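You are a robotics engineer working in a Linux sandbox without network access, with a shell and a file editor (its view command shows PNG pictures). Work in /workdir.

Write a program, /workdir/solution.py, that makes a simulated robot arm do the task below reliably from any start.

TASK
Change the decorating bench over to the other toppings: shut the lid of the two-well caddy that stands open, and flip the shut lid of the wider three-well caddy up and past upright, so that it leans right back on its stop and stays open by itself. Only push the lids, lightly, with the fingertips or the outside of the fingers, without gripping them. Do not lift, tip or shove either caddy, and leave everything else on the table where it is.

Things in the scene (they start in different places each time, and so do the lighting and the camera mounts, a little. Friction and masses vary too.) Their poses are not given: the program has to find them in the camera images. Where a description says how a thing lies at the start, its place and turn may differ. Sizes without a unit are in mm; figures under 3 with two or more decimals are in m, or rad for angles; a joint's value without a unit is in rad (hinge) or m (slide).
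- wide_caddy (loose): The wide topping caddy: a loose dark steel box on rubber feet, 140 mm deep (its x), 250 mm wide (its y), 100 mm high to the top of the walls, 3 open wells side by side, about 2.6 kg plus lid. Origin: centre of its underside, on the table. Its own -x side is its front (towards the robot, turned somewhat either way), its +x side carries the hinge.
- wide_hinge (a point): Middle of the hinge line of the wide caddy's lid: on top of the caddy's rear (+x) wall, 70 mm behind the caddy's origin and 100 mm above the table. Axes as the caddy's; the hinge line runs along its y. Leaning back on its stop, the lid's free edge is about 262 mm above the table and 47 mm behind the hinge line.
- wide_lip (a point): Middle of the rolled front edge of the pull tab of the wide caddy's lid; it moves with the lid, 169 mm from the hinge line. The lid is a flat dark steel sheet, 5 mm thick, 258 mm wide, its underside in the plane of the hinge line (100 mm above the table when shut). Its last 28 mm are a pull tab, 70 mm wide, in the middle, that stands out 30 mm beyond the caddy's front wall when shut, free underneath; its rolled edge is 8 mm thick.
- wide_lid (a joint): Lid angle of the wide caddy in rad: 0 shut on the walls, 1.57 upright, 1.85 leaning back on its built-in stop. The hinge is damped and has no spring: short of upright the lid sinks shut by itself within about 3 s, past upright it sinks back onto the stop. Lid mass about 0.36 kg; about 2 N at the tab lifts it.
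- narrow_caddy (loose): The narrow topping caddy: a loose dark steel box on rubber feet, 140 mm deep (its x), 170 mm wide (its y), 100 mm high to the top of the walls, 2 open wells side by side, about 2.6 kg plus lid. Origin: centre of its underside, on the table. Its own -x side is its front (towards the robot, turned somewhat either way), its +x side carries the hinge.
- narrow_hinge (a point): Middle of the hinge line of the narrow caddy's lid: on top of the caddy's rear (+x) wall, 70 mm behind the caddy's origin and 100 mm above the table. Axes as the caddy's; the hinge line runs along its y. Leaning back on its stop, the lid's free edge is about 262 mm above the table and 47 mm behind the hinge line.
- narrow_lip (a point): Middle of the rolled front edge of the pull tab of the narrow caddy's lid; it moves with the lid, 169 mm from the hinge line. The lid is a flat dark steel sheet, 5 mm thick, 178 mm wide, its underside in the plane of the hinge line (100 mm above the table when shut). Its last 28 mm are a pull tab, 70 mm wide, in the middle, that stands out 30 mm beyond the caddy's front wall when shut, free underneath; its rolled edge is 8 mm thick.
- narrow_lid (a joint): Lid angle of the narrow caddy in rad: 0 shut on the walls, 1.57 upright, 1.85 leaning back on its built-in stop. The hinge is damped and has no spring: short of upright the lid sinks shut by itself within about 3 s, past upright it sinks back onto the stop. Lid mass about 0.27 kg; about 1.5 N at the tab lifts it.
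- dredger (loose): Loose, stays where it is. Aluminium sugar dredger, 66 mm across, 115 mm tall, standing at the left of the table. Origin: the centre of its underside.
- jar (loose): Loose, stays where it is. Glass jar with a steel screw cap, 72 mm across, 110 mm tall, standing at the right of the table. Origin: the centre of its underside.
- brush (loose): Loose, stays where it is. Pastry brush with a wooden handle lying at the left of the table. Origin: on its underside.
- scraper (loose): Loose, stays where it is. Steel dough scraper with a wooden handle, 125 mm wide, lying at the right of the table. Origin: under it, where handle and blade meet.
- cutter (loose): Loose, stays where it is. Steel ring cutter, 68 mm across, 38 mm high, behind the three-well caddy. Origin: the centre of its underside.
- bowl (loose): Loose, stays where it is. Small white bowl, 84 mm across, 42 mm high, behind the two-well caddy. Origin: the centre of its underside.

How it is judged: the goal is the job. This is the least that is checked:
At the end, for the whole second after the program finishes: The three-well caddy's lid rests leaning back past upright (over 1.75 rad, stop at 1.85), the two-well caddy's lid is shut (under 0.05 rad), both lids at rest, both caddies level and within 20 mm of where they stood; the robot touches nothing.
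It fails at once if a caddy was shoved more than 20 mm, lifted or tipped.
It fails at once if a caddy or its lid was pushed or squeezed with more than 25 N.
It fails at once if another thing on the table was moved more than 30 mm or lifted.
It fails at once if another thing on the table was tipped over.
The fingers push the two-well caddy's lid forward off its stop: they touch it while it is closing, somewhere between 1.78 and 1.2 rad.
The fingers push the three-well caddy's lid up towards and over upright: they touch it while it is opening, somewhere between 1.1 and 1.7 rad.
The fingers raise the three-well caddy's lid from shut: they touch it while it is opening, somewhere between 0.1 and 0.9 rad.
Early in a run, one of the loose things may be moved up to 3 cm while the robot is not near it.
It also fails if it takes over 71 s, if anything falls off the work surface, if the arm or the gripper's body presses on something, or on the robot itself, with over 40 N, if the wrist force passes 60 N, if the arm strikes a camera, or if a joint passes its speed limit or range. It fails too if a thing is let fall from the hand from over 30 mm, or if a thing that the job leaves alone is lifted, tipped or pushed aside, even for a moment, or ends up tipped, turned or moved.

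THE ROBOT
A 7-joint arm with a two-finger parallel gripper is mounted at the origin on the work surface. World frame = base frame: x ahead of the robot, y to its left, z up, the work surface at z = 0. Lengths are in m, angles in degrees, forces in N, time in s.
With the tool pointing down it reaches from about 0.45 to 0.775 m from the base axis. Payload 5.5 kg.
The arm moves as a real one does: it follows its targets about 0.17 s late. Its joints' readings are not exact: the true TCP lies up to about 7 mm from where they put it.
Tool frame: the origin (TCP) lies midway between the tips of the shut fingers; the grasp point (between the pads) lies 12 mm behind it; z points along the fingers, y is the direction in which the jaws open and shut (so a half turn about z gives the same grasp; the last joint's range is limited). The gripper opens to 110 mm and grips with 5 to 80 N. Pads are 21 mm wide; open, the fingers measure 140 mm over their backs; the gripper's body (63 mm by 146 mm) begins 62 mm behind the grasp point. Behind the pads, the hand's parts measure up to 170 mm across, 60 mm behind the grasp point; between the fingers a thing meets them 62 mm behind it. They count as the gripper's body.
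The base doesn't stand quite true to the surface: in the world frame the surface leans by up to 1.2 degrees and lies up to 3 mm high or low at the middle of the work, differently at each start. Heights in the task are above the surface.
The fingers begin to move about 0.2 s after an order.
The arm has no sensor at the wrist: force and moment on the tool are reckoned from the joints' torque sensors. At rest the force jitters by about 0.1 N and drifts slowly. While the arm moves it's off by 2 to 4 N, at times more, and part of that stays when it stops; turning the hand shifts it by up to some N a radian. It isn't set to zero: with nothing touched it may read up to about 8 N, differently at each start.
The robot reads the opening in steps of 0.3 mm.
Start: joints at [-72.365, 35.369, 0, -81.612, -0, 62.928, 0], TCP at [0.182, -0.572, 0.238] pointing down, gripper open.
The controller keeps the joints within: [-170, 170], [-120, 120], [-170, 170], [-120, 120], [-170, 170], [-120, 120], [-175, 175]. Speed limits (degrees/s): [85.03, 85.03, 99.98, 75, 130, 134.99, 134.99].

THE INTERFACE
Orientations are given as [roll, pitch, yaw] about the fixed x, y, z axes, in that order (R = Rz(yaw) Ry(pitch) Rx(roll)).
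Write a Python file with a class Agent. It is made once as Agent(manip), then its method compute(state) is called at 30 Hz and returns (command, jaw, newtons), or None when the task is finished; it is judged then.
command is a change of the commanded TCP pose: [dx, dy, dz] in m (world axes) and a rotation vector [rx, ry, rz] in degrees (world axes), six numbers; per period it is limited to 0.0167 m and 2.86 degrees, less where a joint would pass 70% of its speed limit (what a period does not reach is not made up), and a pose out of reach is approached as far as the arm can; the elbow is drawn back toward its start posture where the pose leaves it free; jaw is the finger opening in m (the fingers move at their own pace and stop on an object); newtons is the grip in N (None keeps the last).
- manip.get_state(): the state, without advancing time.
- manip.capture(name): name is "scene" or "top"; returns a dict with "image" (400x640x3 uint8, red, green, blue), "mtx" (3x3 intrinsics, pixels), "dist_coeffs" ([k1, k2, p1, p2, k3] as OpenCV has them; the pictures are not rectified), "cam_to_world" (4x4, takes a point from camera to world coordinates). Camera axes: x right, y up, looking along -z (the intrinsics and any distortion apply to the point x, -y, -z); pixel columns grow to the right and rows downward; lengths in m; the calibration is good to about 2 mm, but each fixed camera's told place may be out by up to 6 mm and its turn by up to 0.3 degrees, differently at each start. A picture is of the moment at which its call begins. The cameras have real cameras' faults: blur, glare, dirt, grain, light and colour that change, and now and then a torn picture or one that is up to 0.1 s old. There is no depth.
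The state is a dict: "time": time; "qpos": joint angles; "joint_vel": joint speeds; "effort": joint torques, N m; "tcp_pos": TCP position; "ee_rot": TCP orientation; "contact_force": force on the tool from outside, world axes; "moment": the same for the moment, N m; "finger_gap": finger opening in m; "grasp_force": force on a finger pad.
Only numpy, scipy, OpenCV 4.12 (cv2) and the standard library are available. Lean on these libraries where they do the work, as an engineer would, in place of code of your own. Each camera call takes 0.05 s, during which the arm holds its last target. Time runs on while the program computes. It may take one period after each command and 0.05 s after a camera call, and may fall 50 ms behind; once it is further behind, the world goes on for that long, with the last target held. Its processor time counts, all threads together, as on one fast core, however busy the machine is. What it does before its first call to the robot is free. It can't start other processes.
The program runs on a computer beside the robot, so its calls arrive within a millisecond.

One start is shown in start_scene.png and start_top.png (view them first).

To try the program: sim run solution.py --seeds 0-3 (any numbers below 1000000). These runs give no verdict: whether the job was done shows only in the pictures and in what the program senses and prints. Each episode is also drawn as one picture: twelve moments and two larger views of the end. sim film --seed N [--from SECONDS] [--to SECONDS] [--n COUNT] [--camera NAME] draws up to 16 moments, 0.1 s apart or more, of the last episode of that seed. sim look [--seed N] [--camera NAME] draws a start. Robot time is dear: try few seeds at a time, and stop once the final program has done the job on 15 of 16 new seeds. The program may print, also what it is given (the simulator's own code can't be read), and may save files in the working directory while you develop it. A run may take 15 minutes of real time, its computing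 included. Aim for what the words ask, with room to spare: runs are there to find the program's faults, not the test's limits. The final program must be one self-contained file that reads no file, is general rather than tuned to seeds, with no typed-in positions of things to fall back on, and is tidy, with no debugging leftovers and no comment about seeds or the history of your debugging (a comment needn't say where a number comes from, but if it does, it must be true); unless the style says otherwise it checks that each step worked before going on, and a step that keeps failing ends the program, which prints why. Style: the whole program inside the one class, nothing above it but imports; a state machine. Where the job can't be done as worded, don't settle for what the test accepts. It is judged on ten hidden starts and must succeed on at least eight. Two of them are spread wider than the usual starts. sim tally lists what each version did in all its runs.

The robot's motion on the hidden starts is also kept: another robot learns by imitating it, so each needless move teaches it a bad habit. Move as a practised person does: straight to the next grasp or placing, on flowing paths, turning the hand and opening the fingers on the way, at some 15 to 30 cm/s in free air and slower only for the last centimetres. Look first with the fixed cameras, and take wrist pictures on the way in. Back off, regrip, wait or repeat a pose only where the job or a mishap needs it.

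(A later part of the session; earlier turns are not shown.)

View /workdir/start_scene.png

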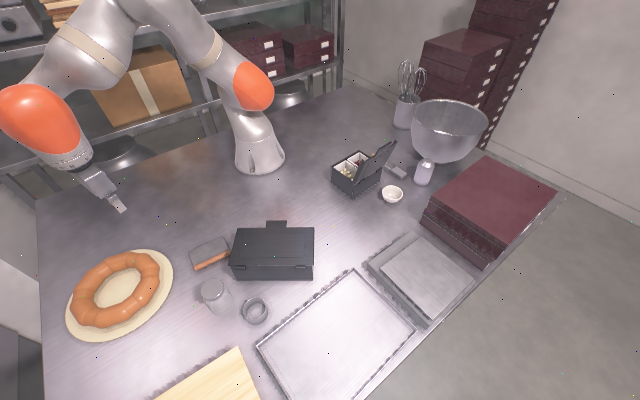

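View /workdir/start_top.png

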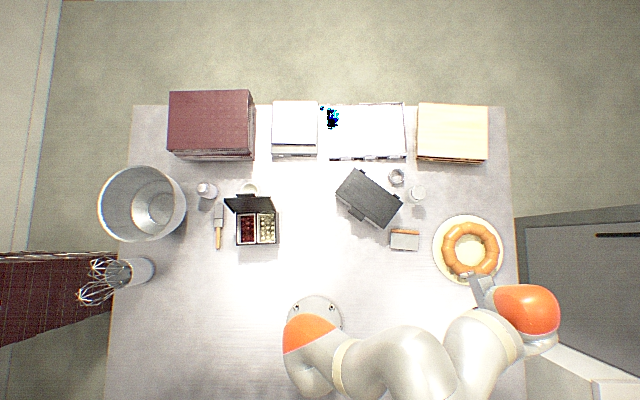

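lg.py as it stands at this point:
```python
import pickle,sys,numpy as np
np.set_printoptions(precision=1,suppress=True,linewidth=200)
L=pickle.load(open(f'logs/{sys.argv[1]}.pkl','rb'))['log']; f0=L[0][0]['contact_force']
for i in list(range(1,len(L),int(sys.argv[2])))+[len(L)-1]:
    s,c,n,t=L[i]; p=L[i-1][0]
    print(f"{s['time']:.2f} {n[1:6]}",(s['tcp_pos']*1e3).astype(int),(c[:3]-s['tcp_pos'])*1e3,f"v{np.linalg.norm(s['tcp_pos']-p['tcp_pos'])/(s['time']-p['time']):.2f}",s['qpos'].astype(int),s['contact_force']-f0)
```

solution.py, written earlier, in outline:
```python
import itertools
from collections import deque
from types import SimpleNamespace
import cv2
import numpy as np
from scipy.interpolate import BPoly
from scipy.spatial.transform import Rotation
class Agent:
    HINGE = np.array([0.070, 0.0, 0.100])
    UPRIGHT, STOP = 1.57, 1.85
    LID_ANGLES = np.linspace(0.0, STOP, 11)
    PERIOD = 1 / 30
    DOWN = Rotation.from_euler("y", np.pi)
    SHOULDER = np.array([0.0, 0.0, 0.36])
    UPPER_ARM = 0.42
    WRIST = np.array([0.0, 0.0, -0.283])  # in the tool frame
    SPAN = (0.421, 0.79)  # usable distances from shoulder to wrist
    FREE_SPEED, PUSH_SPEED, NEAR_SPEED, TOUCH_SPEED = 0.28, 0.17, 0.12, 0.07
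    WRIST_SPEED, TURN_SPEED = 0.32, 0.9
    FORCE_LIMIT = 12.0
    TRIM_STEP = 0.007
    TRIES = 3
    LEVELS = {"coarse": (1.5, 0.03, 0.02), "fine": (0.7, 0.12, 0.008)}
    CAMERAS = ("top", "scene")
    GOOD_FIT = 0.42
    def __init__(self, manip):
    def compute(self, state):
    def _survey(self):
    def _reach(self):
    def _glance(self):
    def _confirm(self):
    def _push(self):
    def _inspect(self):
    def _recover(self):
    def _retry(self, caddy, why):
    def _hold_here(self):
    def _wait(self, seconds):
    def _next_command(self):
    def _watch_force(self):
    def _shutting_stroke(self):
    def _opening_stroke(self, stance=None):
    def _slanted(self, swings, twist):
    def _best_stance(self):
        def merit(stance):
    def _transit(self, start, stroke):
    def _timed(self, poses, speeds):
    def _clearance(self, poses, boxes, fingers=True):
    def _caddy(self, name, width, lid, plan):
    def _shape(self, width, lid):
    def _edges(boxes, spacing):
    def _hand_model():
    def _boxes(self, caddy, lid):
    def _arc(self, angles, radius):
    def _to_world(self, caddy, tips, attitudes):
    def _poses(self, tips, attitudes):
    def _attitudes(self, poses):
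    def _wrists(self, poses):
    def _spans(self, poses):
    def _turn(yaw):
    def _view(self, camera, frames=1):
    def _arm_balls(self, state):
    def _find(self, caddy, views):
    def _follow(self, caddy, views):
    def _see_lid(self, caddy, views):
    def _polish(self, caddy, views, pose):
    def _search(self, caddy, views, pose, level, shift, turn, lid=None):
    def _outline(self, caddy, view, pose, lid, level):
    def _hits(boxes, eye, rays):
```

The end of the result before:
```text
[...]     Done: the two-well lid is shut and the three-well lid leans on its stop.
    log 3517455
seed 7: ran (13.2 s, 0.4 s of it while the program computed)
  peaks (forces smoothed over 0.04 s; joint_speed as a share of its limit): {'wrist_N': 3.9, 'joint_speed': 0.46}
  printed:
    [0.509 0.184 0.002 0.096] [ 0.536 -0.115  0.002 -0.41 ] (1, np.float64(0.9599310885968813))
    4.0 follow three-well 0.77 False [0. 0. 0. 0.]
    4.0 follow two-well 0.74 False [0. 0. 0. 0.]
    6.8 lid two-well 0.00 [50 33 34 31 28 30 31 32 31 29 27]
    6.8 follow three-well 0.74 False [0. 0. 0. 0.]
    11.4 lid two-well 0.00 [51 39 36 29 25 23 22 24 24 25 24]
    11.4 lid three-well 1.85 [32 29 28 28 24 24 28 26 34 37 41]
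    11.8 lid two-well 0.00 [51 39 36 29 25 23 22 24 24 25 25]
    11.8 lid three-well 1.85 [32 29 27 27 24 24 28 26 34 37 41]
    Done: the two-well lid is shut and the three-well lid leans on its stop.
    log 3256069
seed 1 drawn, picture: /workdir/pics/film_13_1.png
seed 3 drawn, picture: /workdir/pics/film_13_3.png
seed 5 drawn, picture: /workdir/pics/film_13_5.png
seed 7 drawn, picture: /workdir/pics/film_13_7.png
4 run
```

```bash
cd /workdir; cat > ov.py <<'E'
import pickle,sys,cv2,numpy as np
from solution import Agent
class M:
    def get_state(s): return s.s[1]
    def capture(s,n): return s.s[2]
m=M(); a=Agent(m)
def load(k):
    d=pickle.load(open(f'logs/{k}.pkl','rb'))
    for c in a.caddies: c.pose,c.offsets=d['cad'][c.name]
    return d
def view(s): m.s=s; return a._view(s[0])
if __name__=='__main__':
  rows=[]
  for k in sys.argv[1:]:
    d=load(k); row=[]
    for i,lids in ((0,(1.85,0.)),(-2,(0.,1.85)),(-1,(0.,1.85))):
        s=d['shots'][i]; v=view(s); im=cv2.resize(s[2]['image'][:,:,::-1],None,fx=2,fy=2,interpolation=cv2.INTER_CUBIC)
        for c,l in zip(a.caddies,lids):
            p=a._outline(c,v,c.pose+c.offsets[v.camera],l,'coarse')[0]; h=p@v.matrix[:,:3].T+v.matrix[:,3]
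            for u in h[:,:2]/h[:,2:]: cv2.circle(im,tuple(np.round(u*2+.5).astype(int).tolist()),1,(0,255,0),-1)
        row.append(im[230:630,320:940])
    rows.append(np.hstack(row))
  cv2.imwrite('ov.png',np.vstack(rows))
E
python3 ov.py 3636665 3389092 3517455 3256069; python3 lg.py 3389092 3 | awk '$1>4.4 && $1<6.2 || $1>8.8'
```

View /workdir/ov.png

View /workdir/pics/film_13_7.png

```text
4.45 push [576 209 243] [-2.6 41.8 -3.4] v0.25 [  9  37  16 -78 -10  65  26] [-1.4 -0.7 -0.4]
4.55 reach [575 231 241] [-5.3 34.8 -5.3] v0.22 [ 11  38  16 -76 -10  65  26] [-0.2 -0.5 -0.9]
4.65 reach [573 251 239] [-8.8 25.8 -7. ] v0.18 [ 13  39  15 -75 -10  66  26] [-1.6  0.4 -1.6]
4.75 reach [569 265 235] [-12.5  15.1  -5.5] v0.15 [ 15  39  15 -75 -10  65  26] [ 0.2 -0.4 -1.8]
4.85 reach [563 275 232] [-14.8   5.8  -0.7] v0.10 [ 16  39  15 -76 -10  65  26] [-0.3  0.3 -1.5]
4.95 reach [555 279 231] [-15.1   0.7   3.1] v0.08 [ 17  39  14 -77 -10  64  26] [-1.1 -0.5 -2.4]
5.05 reach [547 280 232] [-14.9  -1.1   4.2] v0.08 [ 17  38  14 -78  -9  64  26] [ 1.  -0.3 -1.9]
5.15 reach [539 279 234] [-15.9  -1.8   4.3] v0.08 [ 18  37  14 -79  -9  63  26] [-0.3 -0.5 -2.3]
5.25 reach [531 279 237] [-19.   -2.3   4. ] v0.09 [ 18  36  13 -81  -8  63  26] [ 0.4  1.1 -1.9]
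5.35 reach [522 278 239] [-23.2  -3.    3.2] v0.10 [ 19  34  13 -83  -8  62  26] [ 1.1  0.2 -2. ]
5.45 reach [510 276 241] [-27.5  -3.5   1.7] v0.12 [ 19  33  12 -85  -8  62  27] [ 2.1 -0.2 -0.7]
5.55 reach [497 275 242] [-30.3  -3.9  -0.7] v0.15 [ 20  31  12 -87  -7  61  27] [ 1.3  0.4 -0.7]
5.65 glanc [481 273 242] [-30.3  -4.3  -3.3] v0.16 [ 20  30  12 -90  -7  60  27] [ 1.4  1.1 -1.4]
5.75 glanc [465 271 241] [-22.7  -7.8  -4.1] v0.16 [ 21  28  12 -93  -6  59  28] [ 0.2  0.1 -0.7]
5.85 glanc [452 268 238] [ -4.8 -17.9  -1.8] v0.12 [ 21  26  11 -95  -6  57  28] [-2.4  1.  -2. ]
5.95 glanc [447 260 237] [ 13.8 -30.9   1.3] v0.10 [ 21  25  11 -97  -5  56  28] [-2.3  2.  -2.3]
6.05 glanc [452 246 237] [ 22.9 -40.1   2.5] v0.18 [ 19  24  10 -99  -4  55  26] [-2.8  2.6 -0.8]
6.15 glanc [463 226 239] [ 24.  -44.5   2.1] v0.25 [ 17  24  10 -99  -3  53  24] [-1.3  1.1  0. ]
8.85 inspe [ 373 -249   69] [ 13.1  -2.1 -14.9] v0.11 [ -70   46   12 -117   63   41  -78] [-1.8  0.  -1.6]
8.95 inspe [ 379 -250   60] [ 18.1  -3.3 -10.3] v0.10 [ -70   48   12 -116   63   40  -79] [-1.3  0.3 -0.9]
9.05 inspe [ 388 -251   55] [18.7 -3.4 -6.7] v0.11 [ -69   49   12 -115   63   39  -78] [-2.7  0.  -2. ]
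9.15 inspe [ 398 -253   51] [14.8 -2.8 -1. ] v0.10 [ -68   50   13 -114   63   39  -78] [-2.4 -1.2 -1.2]
9.25 inspe [ 406 -255   49] [ 8.9 -1.8  5.9] v0.08 [ -68   50   13 -113   63   39  -77] [-1.2 -0.8 -1.2]
9.35 inspe [ 412 -256   51] [ 4.2 -1.  10.5] v0.06 [ -67   50   13 -112   63   39  -76] [-1.9 -0.2 -2.7]
9.45 inspe [ 414 -256   56] [ 1.7 -0.4 12.5] v0.06 [ -67   49   13 -112   63   39  -75] [-2.1 -0.6 -4.1]
9.55 inspe [ 415 -257   63] [ 0.8 -0.1 13.3] v0.06 [ -67   49   13 -112   62   39  -74] [-7.1 -0.7 -3.2]
9.65 inspe [ 415 -257   69] [ 0.5  0.1 13.5] v0.07 [ -67   48   13 -112   62   40  -73] [-7.5 -0.8 -3.9]
9.75 inspe [ 416 -257   76] [ 0.4  0.1 13.8] v0.07 [ -67   47   13 -113   61   40  -72] [-4.7 -1.8 -3.1]
9.85 inspe [ 416 -257   83] [ 0.6  0.  14.6] v0.07 [ -67   46   13 -113   61   40  -71] [-1.5 -1.4 -4.2]
9.95 inspe [ 416 -257   91] [ 1.3 -0.3 16.7] v0.08 [ -67   45   13 -113   60   41  -70] [-0.6 -0.2 -2.4]
10.05 inspe [ 417 -257   99] [ 2.8 -0.8 20. ] v0.09 [ -67   43   13 -113   60   42  -69] [-1.7 -0.  -4.5]
10.15 inspe [ 418 -257  109] [ 5.2 -1.4 23.8] v0.11 [ -66   42   13 -113   59   42  -67] [-1.9 -1.1 -3. ]
10.25 inspe [ 420 -258  121] [ 8.2 -2.3 26.9] v0.13 [ -66   41   13 -113   58   43  -65] [-1.9 -1.4 -4.8]
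10.35 inspe [ 424 -259  134] [12.  -3.3 27.9] v0.15 [ -66   39   13 -113   57   44  -63] [-1.9 -0.8 -4.7]
10.45 inspe [ 430 -261  149] [16.  -4.4 26.8] v0.16 [ -65   37   13 -112   56   45  -60] [-2.7 -0.2 -3.2]
10.55 inspe [ 438 -263  163] [19.7 -5.5 24.5] v0.16 [ -64   36   13 -111   55   46  -58] [-1.9 -0.  -4.3]
10.65 inspe [ 447 -266  176] [22.7 -6.3 21.8] v0.17 [ -63   35   13 -109   54   47  -55] [-3.2  0.2 -4.1]
10.75 inspe [ 459 -269  187] [25.  -7.1 18.9] v0.17 [ -62   35   12 -108   54   48  -52] [-3.4 -0.2 -1.3]
10.85 inspe [ 472 -273  198] [27.  -7.6 15.7] v0.17 [ -61   34   12 -106   53   49  -50] [-3.5  0.8 -0.4]
10.95 inspe [ 485 -277  206] [28.5 -8.1 12.5] v0.17 [ -60   35   13 -103   52   49  -47] [-4.   0.6 -1.9]
11.05 inspe [ 500 -281  213] [29.5 -8.4  9.5] v0.17 [ -59   35   13 -101   51   50  -45] [-4.5  0.3 -0.1]
11.15 inspe [ 515 -286  218] [29.3 -8.3  7. ] v0.16 [-58  36  13 -99  50  50 -42] [-3.2 -1.1 -0.5]
11.25 inspe [ 530 -290  222] [27.1 -7.7  4.6] v0.16 [-57  37  13 -96  49  51 -40] [-3.3  0.7 -1.1]
11.35 inspe [ 545 -294  225] [23.4 -6.7  2.1] v0.15 [-56  38  13 -94  48  51 -38] [-3.1  0.7 -0.5]
11.45 inspe [ 558 -298  226] [19.3 -5.5  0.3] v0.13 [-55  39  13 -91  48  51 -37] [-1.9  0.7 -1. ]
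11.55 inspe [ 568 -301  227] [15.3 -4.3 -0.8] v0.10 [-55  40  13 -89  47  51 -35] [-1.4 -1.  -0.7]
11.65 inspe [ 577 -304  226] [ 8.5 -2.4 -0.6] v0.08 [-54  41  13 -88  46  51 -34] [-1.   0.1 -0.8]
11.75 inspe [ 582 -305  226] [-2.5  0.7  1.1] v0.04 [-54  41  14 -87  46  51 -34] [-0.5 -0.8 -1.7]
11.85 inspe [ 582 -305  226] [-13.    3.7   3. ] v0.02 [-54  41  14 -87  46  51 -33] [ 0.1 -0.9 -1.7]
11.95 inspe [ 577 -304  228] [-18.6   5.4   3.9] v0.08 [-55  41  14 -88  45  51 -34] [ 2.2 -0.5 -1.5]
12.05 inspe [ 568 -301  230] [-18.5   5.4   3.9] v0.10 [-56  40  15 -89  46  51 -34] [-0.1 -1.4 -1. ]
12.15 inspe [ 558 -298  232] [-13.4   4.    2.8] v0.10 [-57  39  15 -91  46  51 -35] [-0.3 -0.6 -1.6]
12.25 inspe [ 550 -296  233] [-6.7  2.1  1.4] v0.07 [-58  38  16 -92  46  50 -36] [-0.  -1.2 -1.3]
12.35 inspe [ 546 -295  234] [-2.4  0.8  0.5] v0.03 [-58  38  16 -93  46  50 -36] [-0.6 -0.7 -1. ]
12.45 inspe [ 544 -294  235] [-0.7  0.3  0.1] v0.01 [-59  37  16 -93  46  50 -36] [-0.4 -1.1 -0.8]
12.65 inspe [ 543 -294  235] [-0.  0.  0.] v0.00 [-59  37  17 -94  45  50 -36] [-0.1 -0.5 -1.7]
12.75 inspe [ 543 -294  235] [-0.  0. -0.] v0.00 [-59  37  17 -94  45  50 -36] [-0.2 -0.9 -1.5]
12.85 inspe [ 543 -294  235] [0. 0. 0.] v0.00 [-59  37  17 -94  45  50 -36] [-0.2 -0.7 -1.7]
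12.95  [ 543 -294  235] [ 0.  0. -0.] v0.00 [-59  37  17 -94  45  50 -36] [-0.2 -0.5 -1.8]
12.95  [ 543 -294  235] [ 0.  0. -0.] v0.00 [-59  37  17 -94  45  50 -36] [-0.2 -0.5 -1.8]
```

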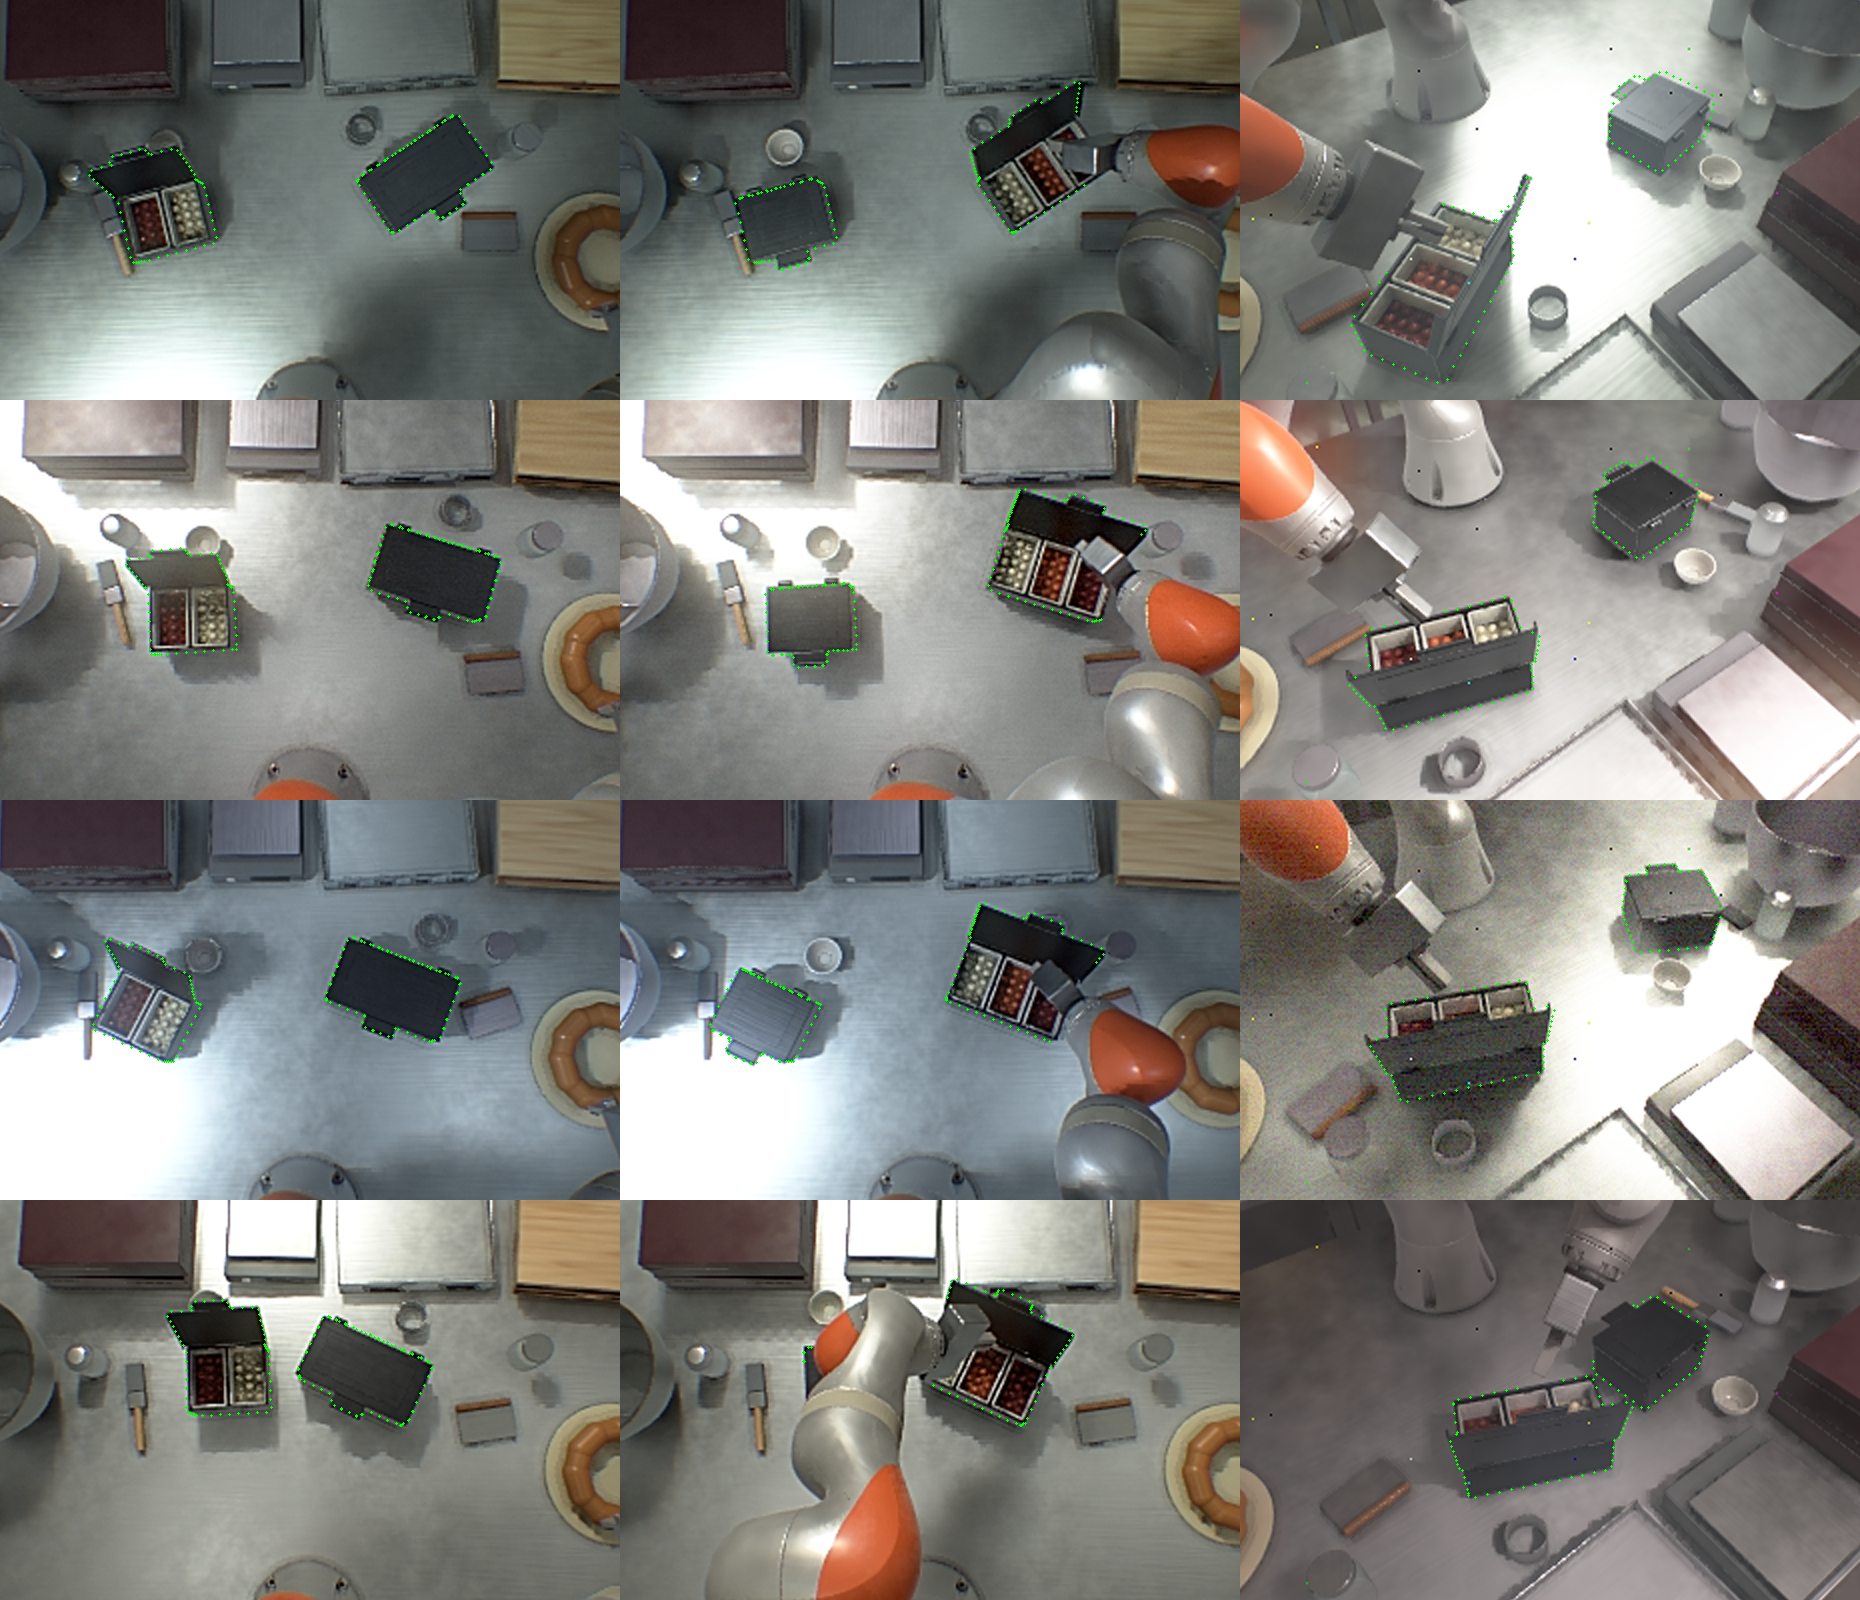

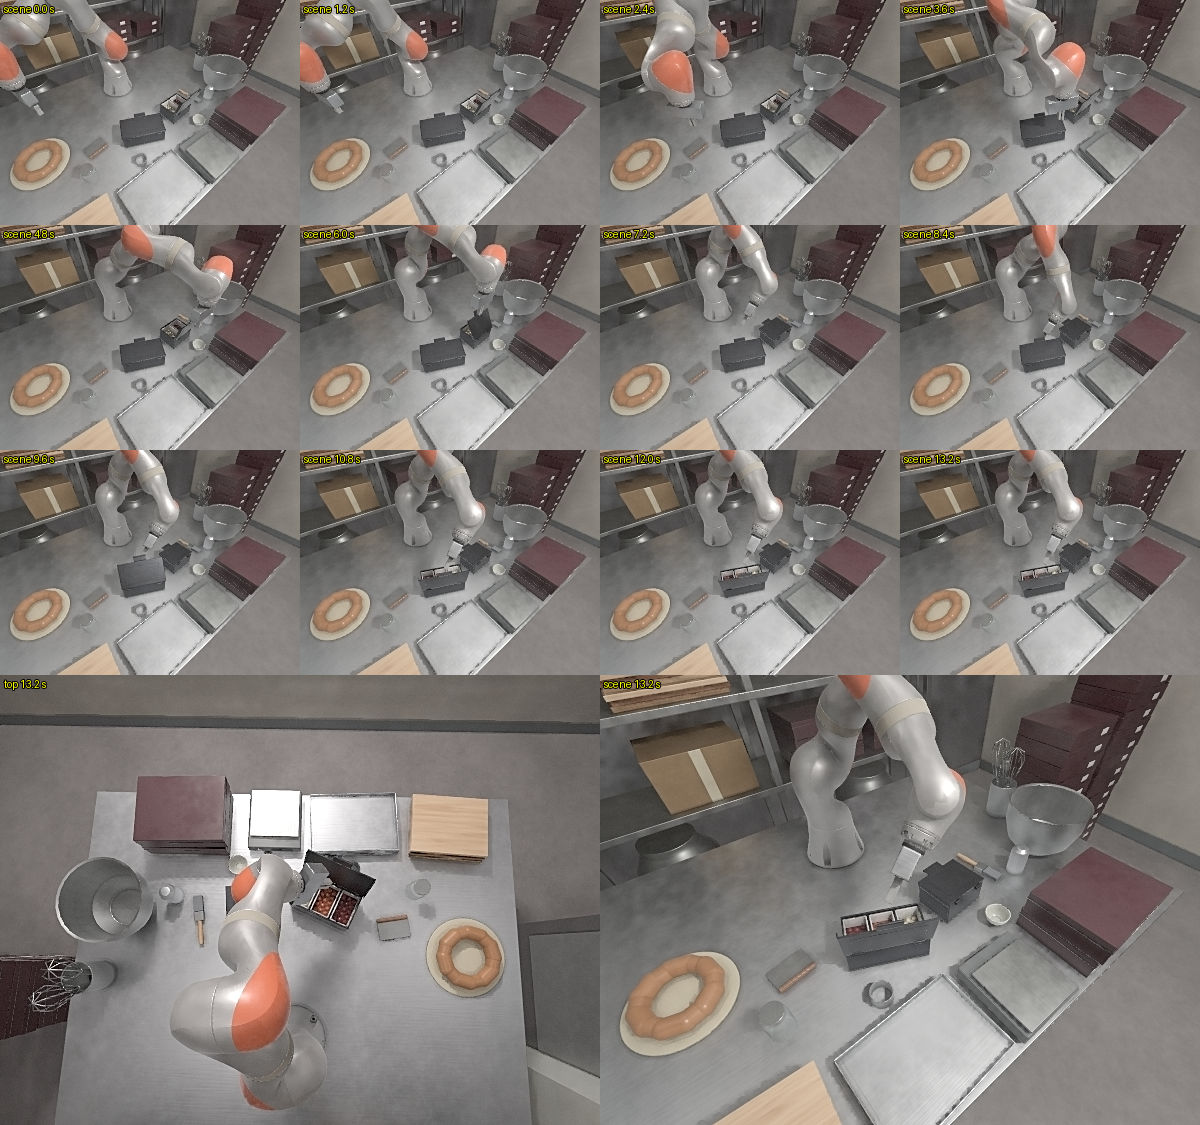

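```bash
cd /workdir; cat > lift.py <<'E'
from ov import *
from scipy.spatial.transform import Rotation as Ro
import itertools
np.set_printoptions(precision=1,suppress=True,linewidth=200)
t=[]
for k in sys.argv[1:]:
    d=load(k); T=a._turn(a.wide.pose[3]); L=[l[0] for l in d['log'] if l[2]=='_inspect']
    out=[]
    for s in L:
        R=Ro.from_euler('xyz',s['ee_rot'],degrees=True); z=R.apply([0,0,1])@T; side=-np.sign(z[1])
        out.append(np.r_[1e3*(s['tcp_pos']+R.apply([-.0105,-.015*side,0])-a.wide.pose[:3])@T,s['contact_force']@T,np.degrees(np.arctan2(-z[1],z[0]))])
    o=np.array(out); i=o[:,2].argmin(); o[:,3:6]-=o[i-2:i+3,3:6].mean(0)
    print(k,'swing',o[i,6].round(),'max angle',np.arctan2(o[:,2]-100,70-o[:,0]).max().round(3)); print(o[i-2:i+34:2,[0,2,3,4,5]].T)
    s=d['shots'][-1]; v=view(s); R=Ro.from_euler('xyz',s[1]['ee_rot'],degrees=True)
    p=R.apply(a.hand_points[:-3])+s[1]['tcp_pos']+a.wide.offsets['scene'][:3]; h=p@v.matrix[:,:3].T+v.matrix[:,3]; u=h[:,:2]/h[:,2:]
    x,y=(u[:16].mean(0)-[45,45]).astype(int); im=cv2.resize(s[2]['image'][y:y+80,x:x+80,::-1],None,fx=7,fy=7,interpolation=cv2.INTER_CUBIC)
    for q in u: cv2.circle(im,tuple(np.round((q-[x,y])*7+3).astype(int).tolist()),2,(0,255,0),-1)
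    t.append(im)
cv2.imwrite('g.png',np.hstack(t[:3]))
E
python3 lift.py 3636665 3389092 3517455 3256069 3592627
```

View /workdir/g.png

```text
3636665 swing -34.0 max angle 1.708
[[-100.2  -94.8  -90.8  -88.2  -86.7  -85.8  -85.4  -85.1  -85.1  -85.1  -85.   -84.9  -84.6  -84.2  -83.5  -82.3  -80.4  -78.1]
 [  62.4   61.9   63.    65.5   69.1   73.2   77.7   82.2   86.7   91.3   96.1  100.9  106.1  111.8  118.1  125.4  133.5  142.4]
 [  -0.5    0.2    0.4   -0.1   -0.4   -0.7    0.1    0.9   -0.5   -0.1   -0.9   -0.4    0.7    0.8   -1.     0.3   -0.8   -1.1]
 [   0.6   -0.6   -0.3   -0.8    0.1   -0.2    0.3    0.7    0.7   -0.3   -0.    -0.4    0.3   -0.9    0.6    0.4    0.8   -0.9]
 [  -0.1    0.1    0.1   -1.9   -0.7   -0.3   -0.6    0.7   -1.8   -3.2   -2.9   -2.9   -3.    -3.4   -3.6   -3.6   -3.2   -3.2]]
3389092 swing -50.0 max angle 1.708
[[-100.3  -94.9  -90.9  -88.3  -86.7  -85.9  -85.7  -85.4  -85.3  -85.1  -85.   -84.8  -84.6  -84.2  -83.4  -82.3  -80.4  -77.9]
 [  62.4   61.9   62.9   65.5   69.1   73.1   77.4   81.9   86.6   91.3   96.   101.   106.1  111.8  118.2  125.4  133.5  142.4]
 [  -0.1    0.4   -0.1    0.    -0.6   -4.4   -6.8   -5.6   -3.8   -0.4    0.2   -0.3    0.4   -0.4   -0.4   -0.2   -0.1   -0.7]
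 [   0.    -0.4    0.6   -0.    -0.4   -1.9   -1.7   -2.1   -2.3   -1.1   -1.1   -0.2   -0.1    0.2   -0.4   -0.2   -1.2    0.5]
 [  -0.4    0.6   -0.6   -1.1   -2.3   -1.4   -2.    -2.2   -0.8   -2.5   -2.5   -1.8   -1.5   -2.7   -2.    -2.5   -3.1   -3. ]]
3517455 swing -78.0 max angle 1.708
[[-100.2  -94.9  -90.9  -88.2  -86.7  -85.8  -85.5  -85.2  -85.1  -85.1  -84.9  -84.7  -84.4  -84.   -83.3  -82.1  -80.2  -77.7]
 [  62.5   61.9   62.9   65.5   69.1   73.2   77.6   82.1   86.7   91.3   96.   100.9  106.1  111.8  118.1  125.4  133.4  142.4]
 [  -0.1   -0.2    0.6    0.2   -0.1   -0.2   -0.7   -0.9   -0.5   -0.3    0.7    2.1    2.9    1.6    2.3    2.3    2.9    1.3]
 [   0.3    0.1    0.1    0.5   -0.3    0.2    0.7    0.6    0.1    0.9   -0.4   -0.5   -1.5   -1.4   -1.2   -1.    -2.2   -1.7]
 [  -0.5    0.1    0.    -1.1   -0.8   -1.7   -1.7   -2.7   -2.7   -3.2   -3.5   -3.9   -3.5   -4.2   -4.6   -4.2   -4.8   -4. ]]
3256069 swing 60.0 max angle 1.708
[[-100.3  -94.9  -90.9  -88.3  -86.7  -85.8  -85.5  -85.3  -85.2  -85.1  -84.9  -84.8  -84.6  -84.2  -83.4  -82.2  -80.4  -77.9]
 [  62.5   61.9   63.    65.5   69.1   73.2   77.5   82.1   86.7   91.3   96.1  100.9  106.1  111.8  118.2  125.4  133.5  142.4]
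 [   0.8   -0.8   -0.1    0.6    0.7    1.9   -3.    -3.2   -1.6   -0.6   -0.2    0.3   -0.7   -0.3   -0.8   -0.9   -0.8   -1.3]
 [   0.1    0.7   -0.6   -0.4   -0.9    0.6   -0.4   -1.3   -1.7   -0.6    0.7   -0.4    1.1    0.3    1.6    1.1    0.8    0.3]
 [   0.8    0.1   -0.5   -0.8    0.5   -1.    -1.7   -1.4   -1.2   -1.9   -1.7   -1.6   -2.8   -2.5   -2.2   -1.9   -3.3   -2.2]]
3592627 swing 54.0 max angle 1.611
[[-100.2  -94.9  -90.9  -88.2  -86.7  -85.8  -85.4  -85.2  -85.1  -85.   -85.   -84.8  -84.5  -84.   -83.1  -81.9  -80.1  -77.7]
 [  62.3   61.8   62.9   65.5   69.1   73.3   77.7   82.2   86.8   91.6   96.4  101.6  107.2  113.3  119.9  127.1  135.   143.5]
 [   0.3    0.6   -0.4    0.1    0.2    0.    -0.7    0.1   -0.8   -0.3   -0.5   -0.6   -1.1    0.8   -0.2   -0.2   -0.8   -0.7]
 [   0.1    0.2    0.     0.1    0.    -0.4   -0.1   -1.1    0.2   -0.2    1.4   -0.7    0.3    0.3    0.5   -0.    -0.8   -0.9]
 [   0.7   -1.     0.2   -0.2   -0.5    0.2   -0.1   -0.7   -1.9   -2.2   -2.2   -2.7   -2.6   -2.5   -1.6   -2.5   -2.7   -2.1]]
```

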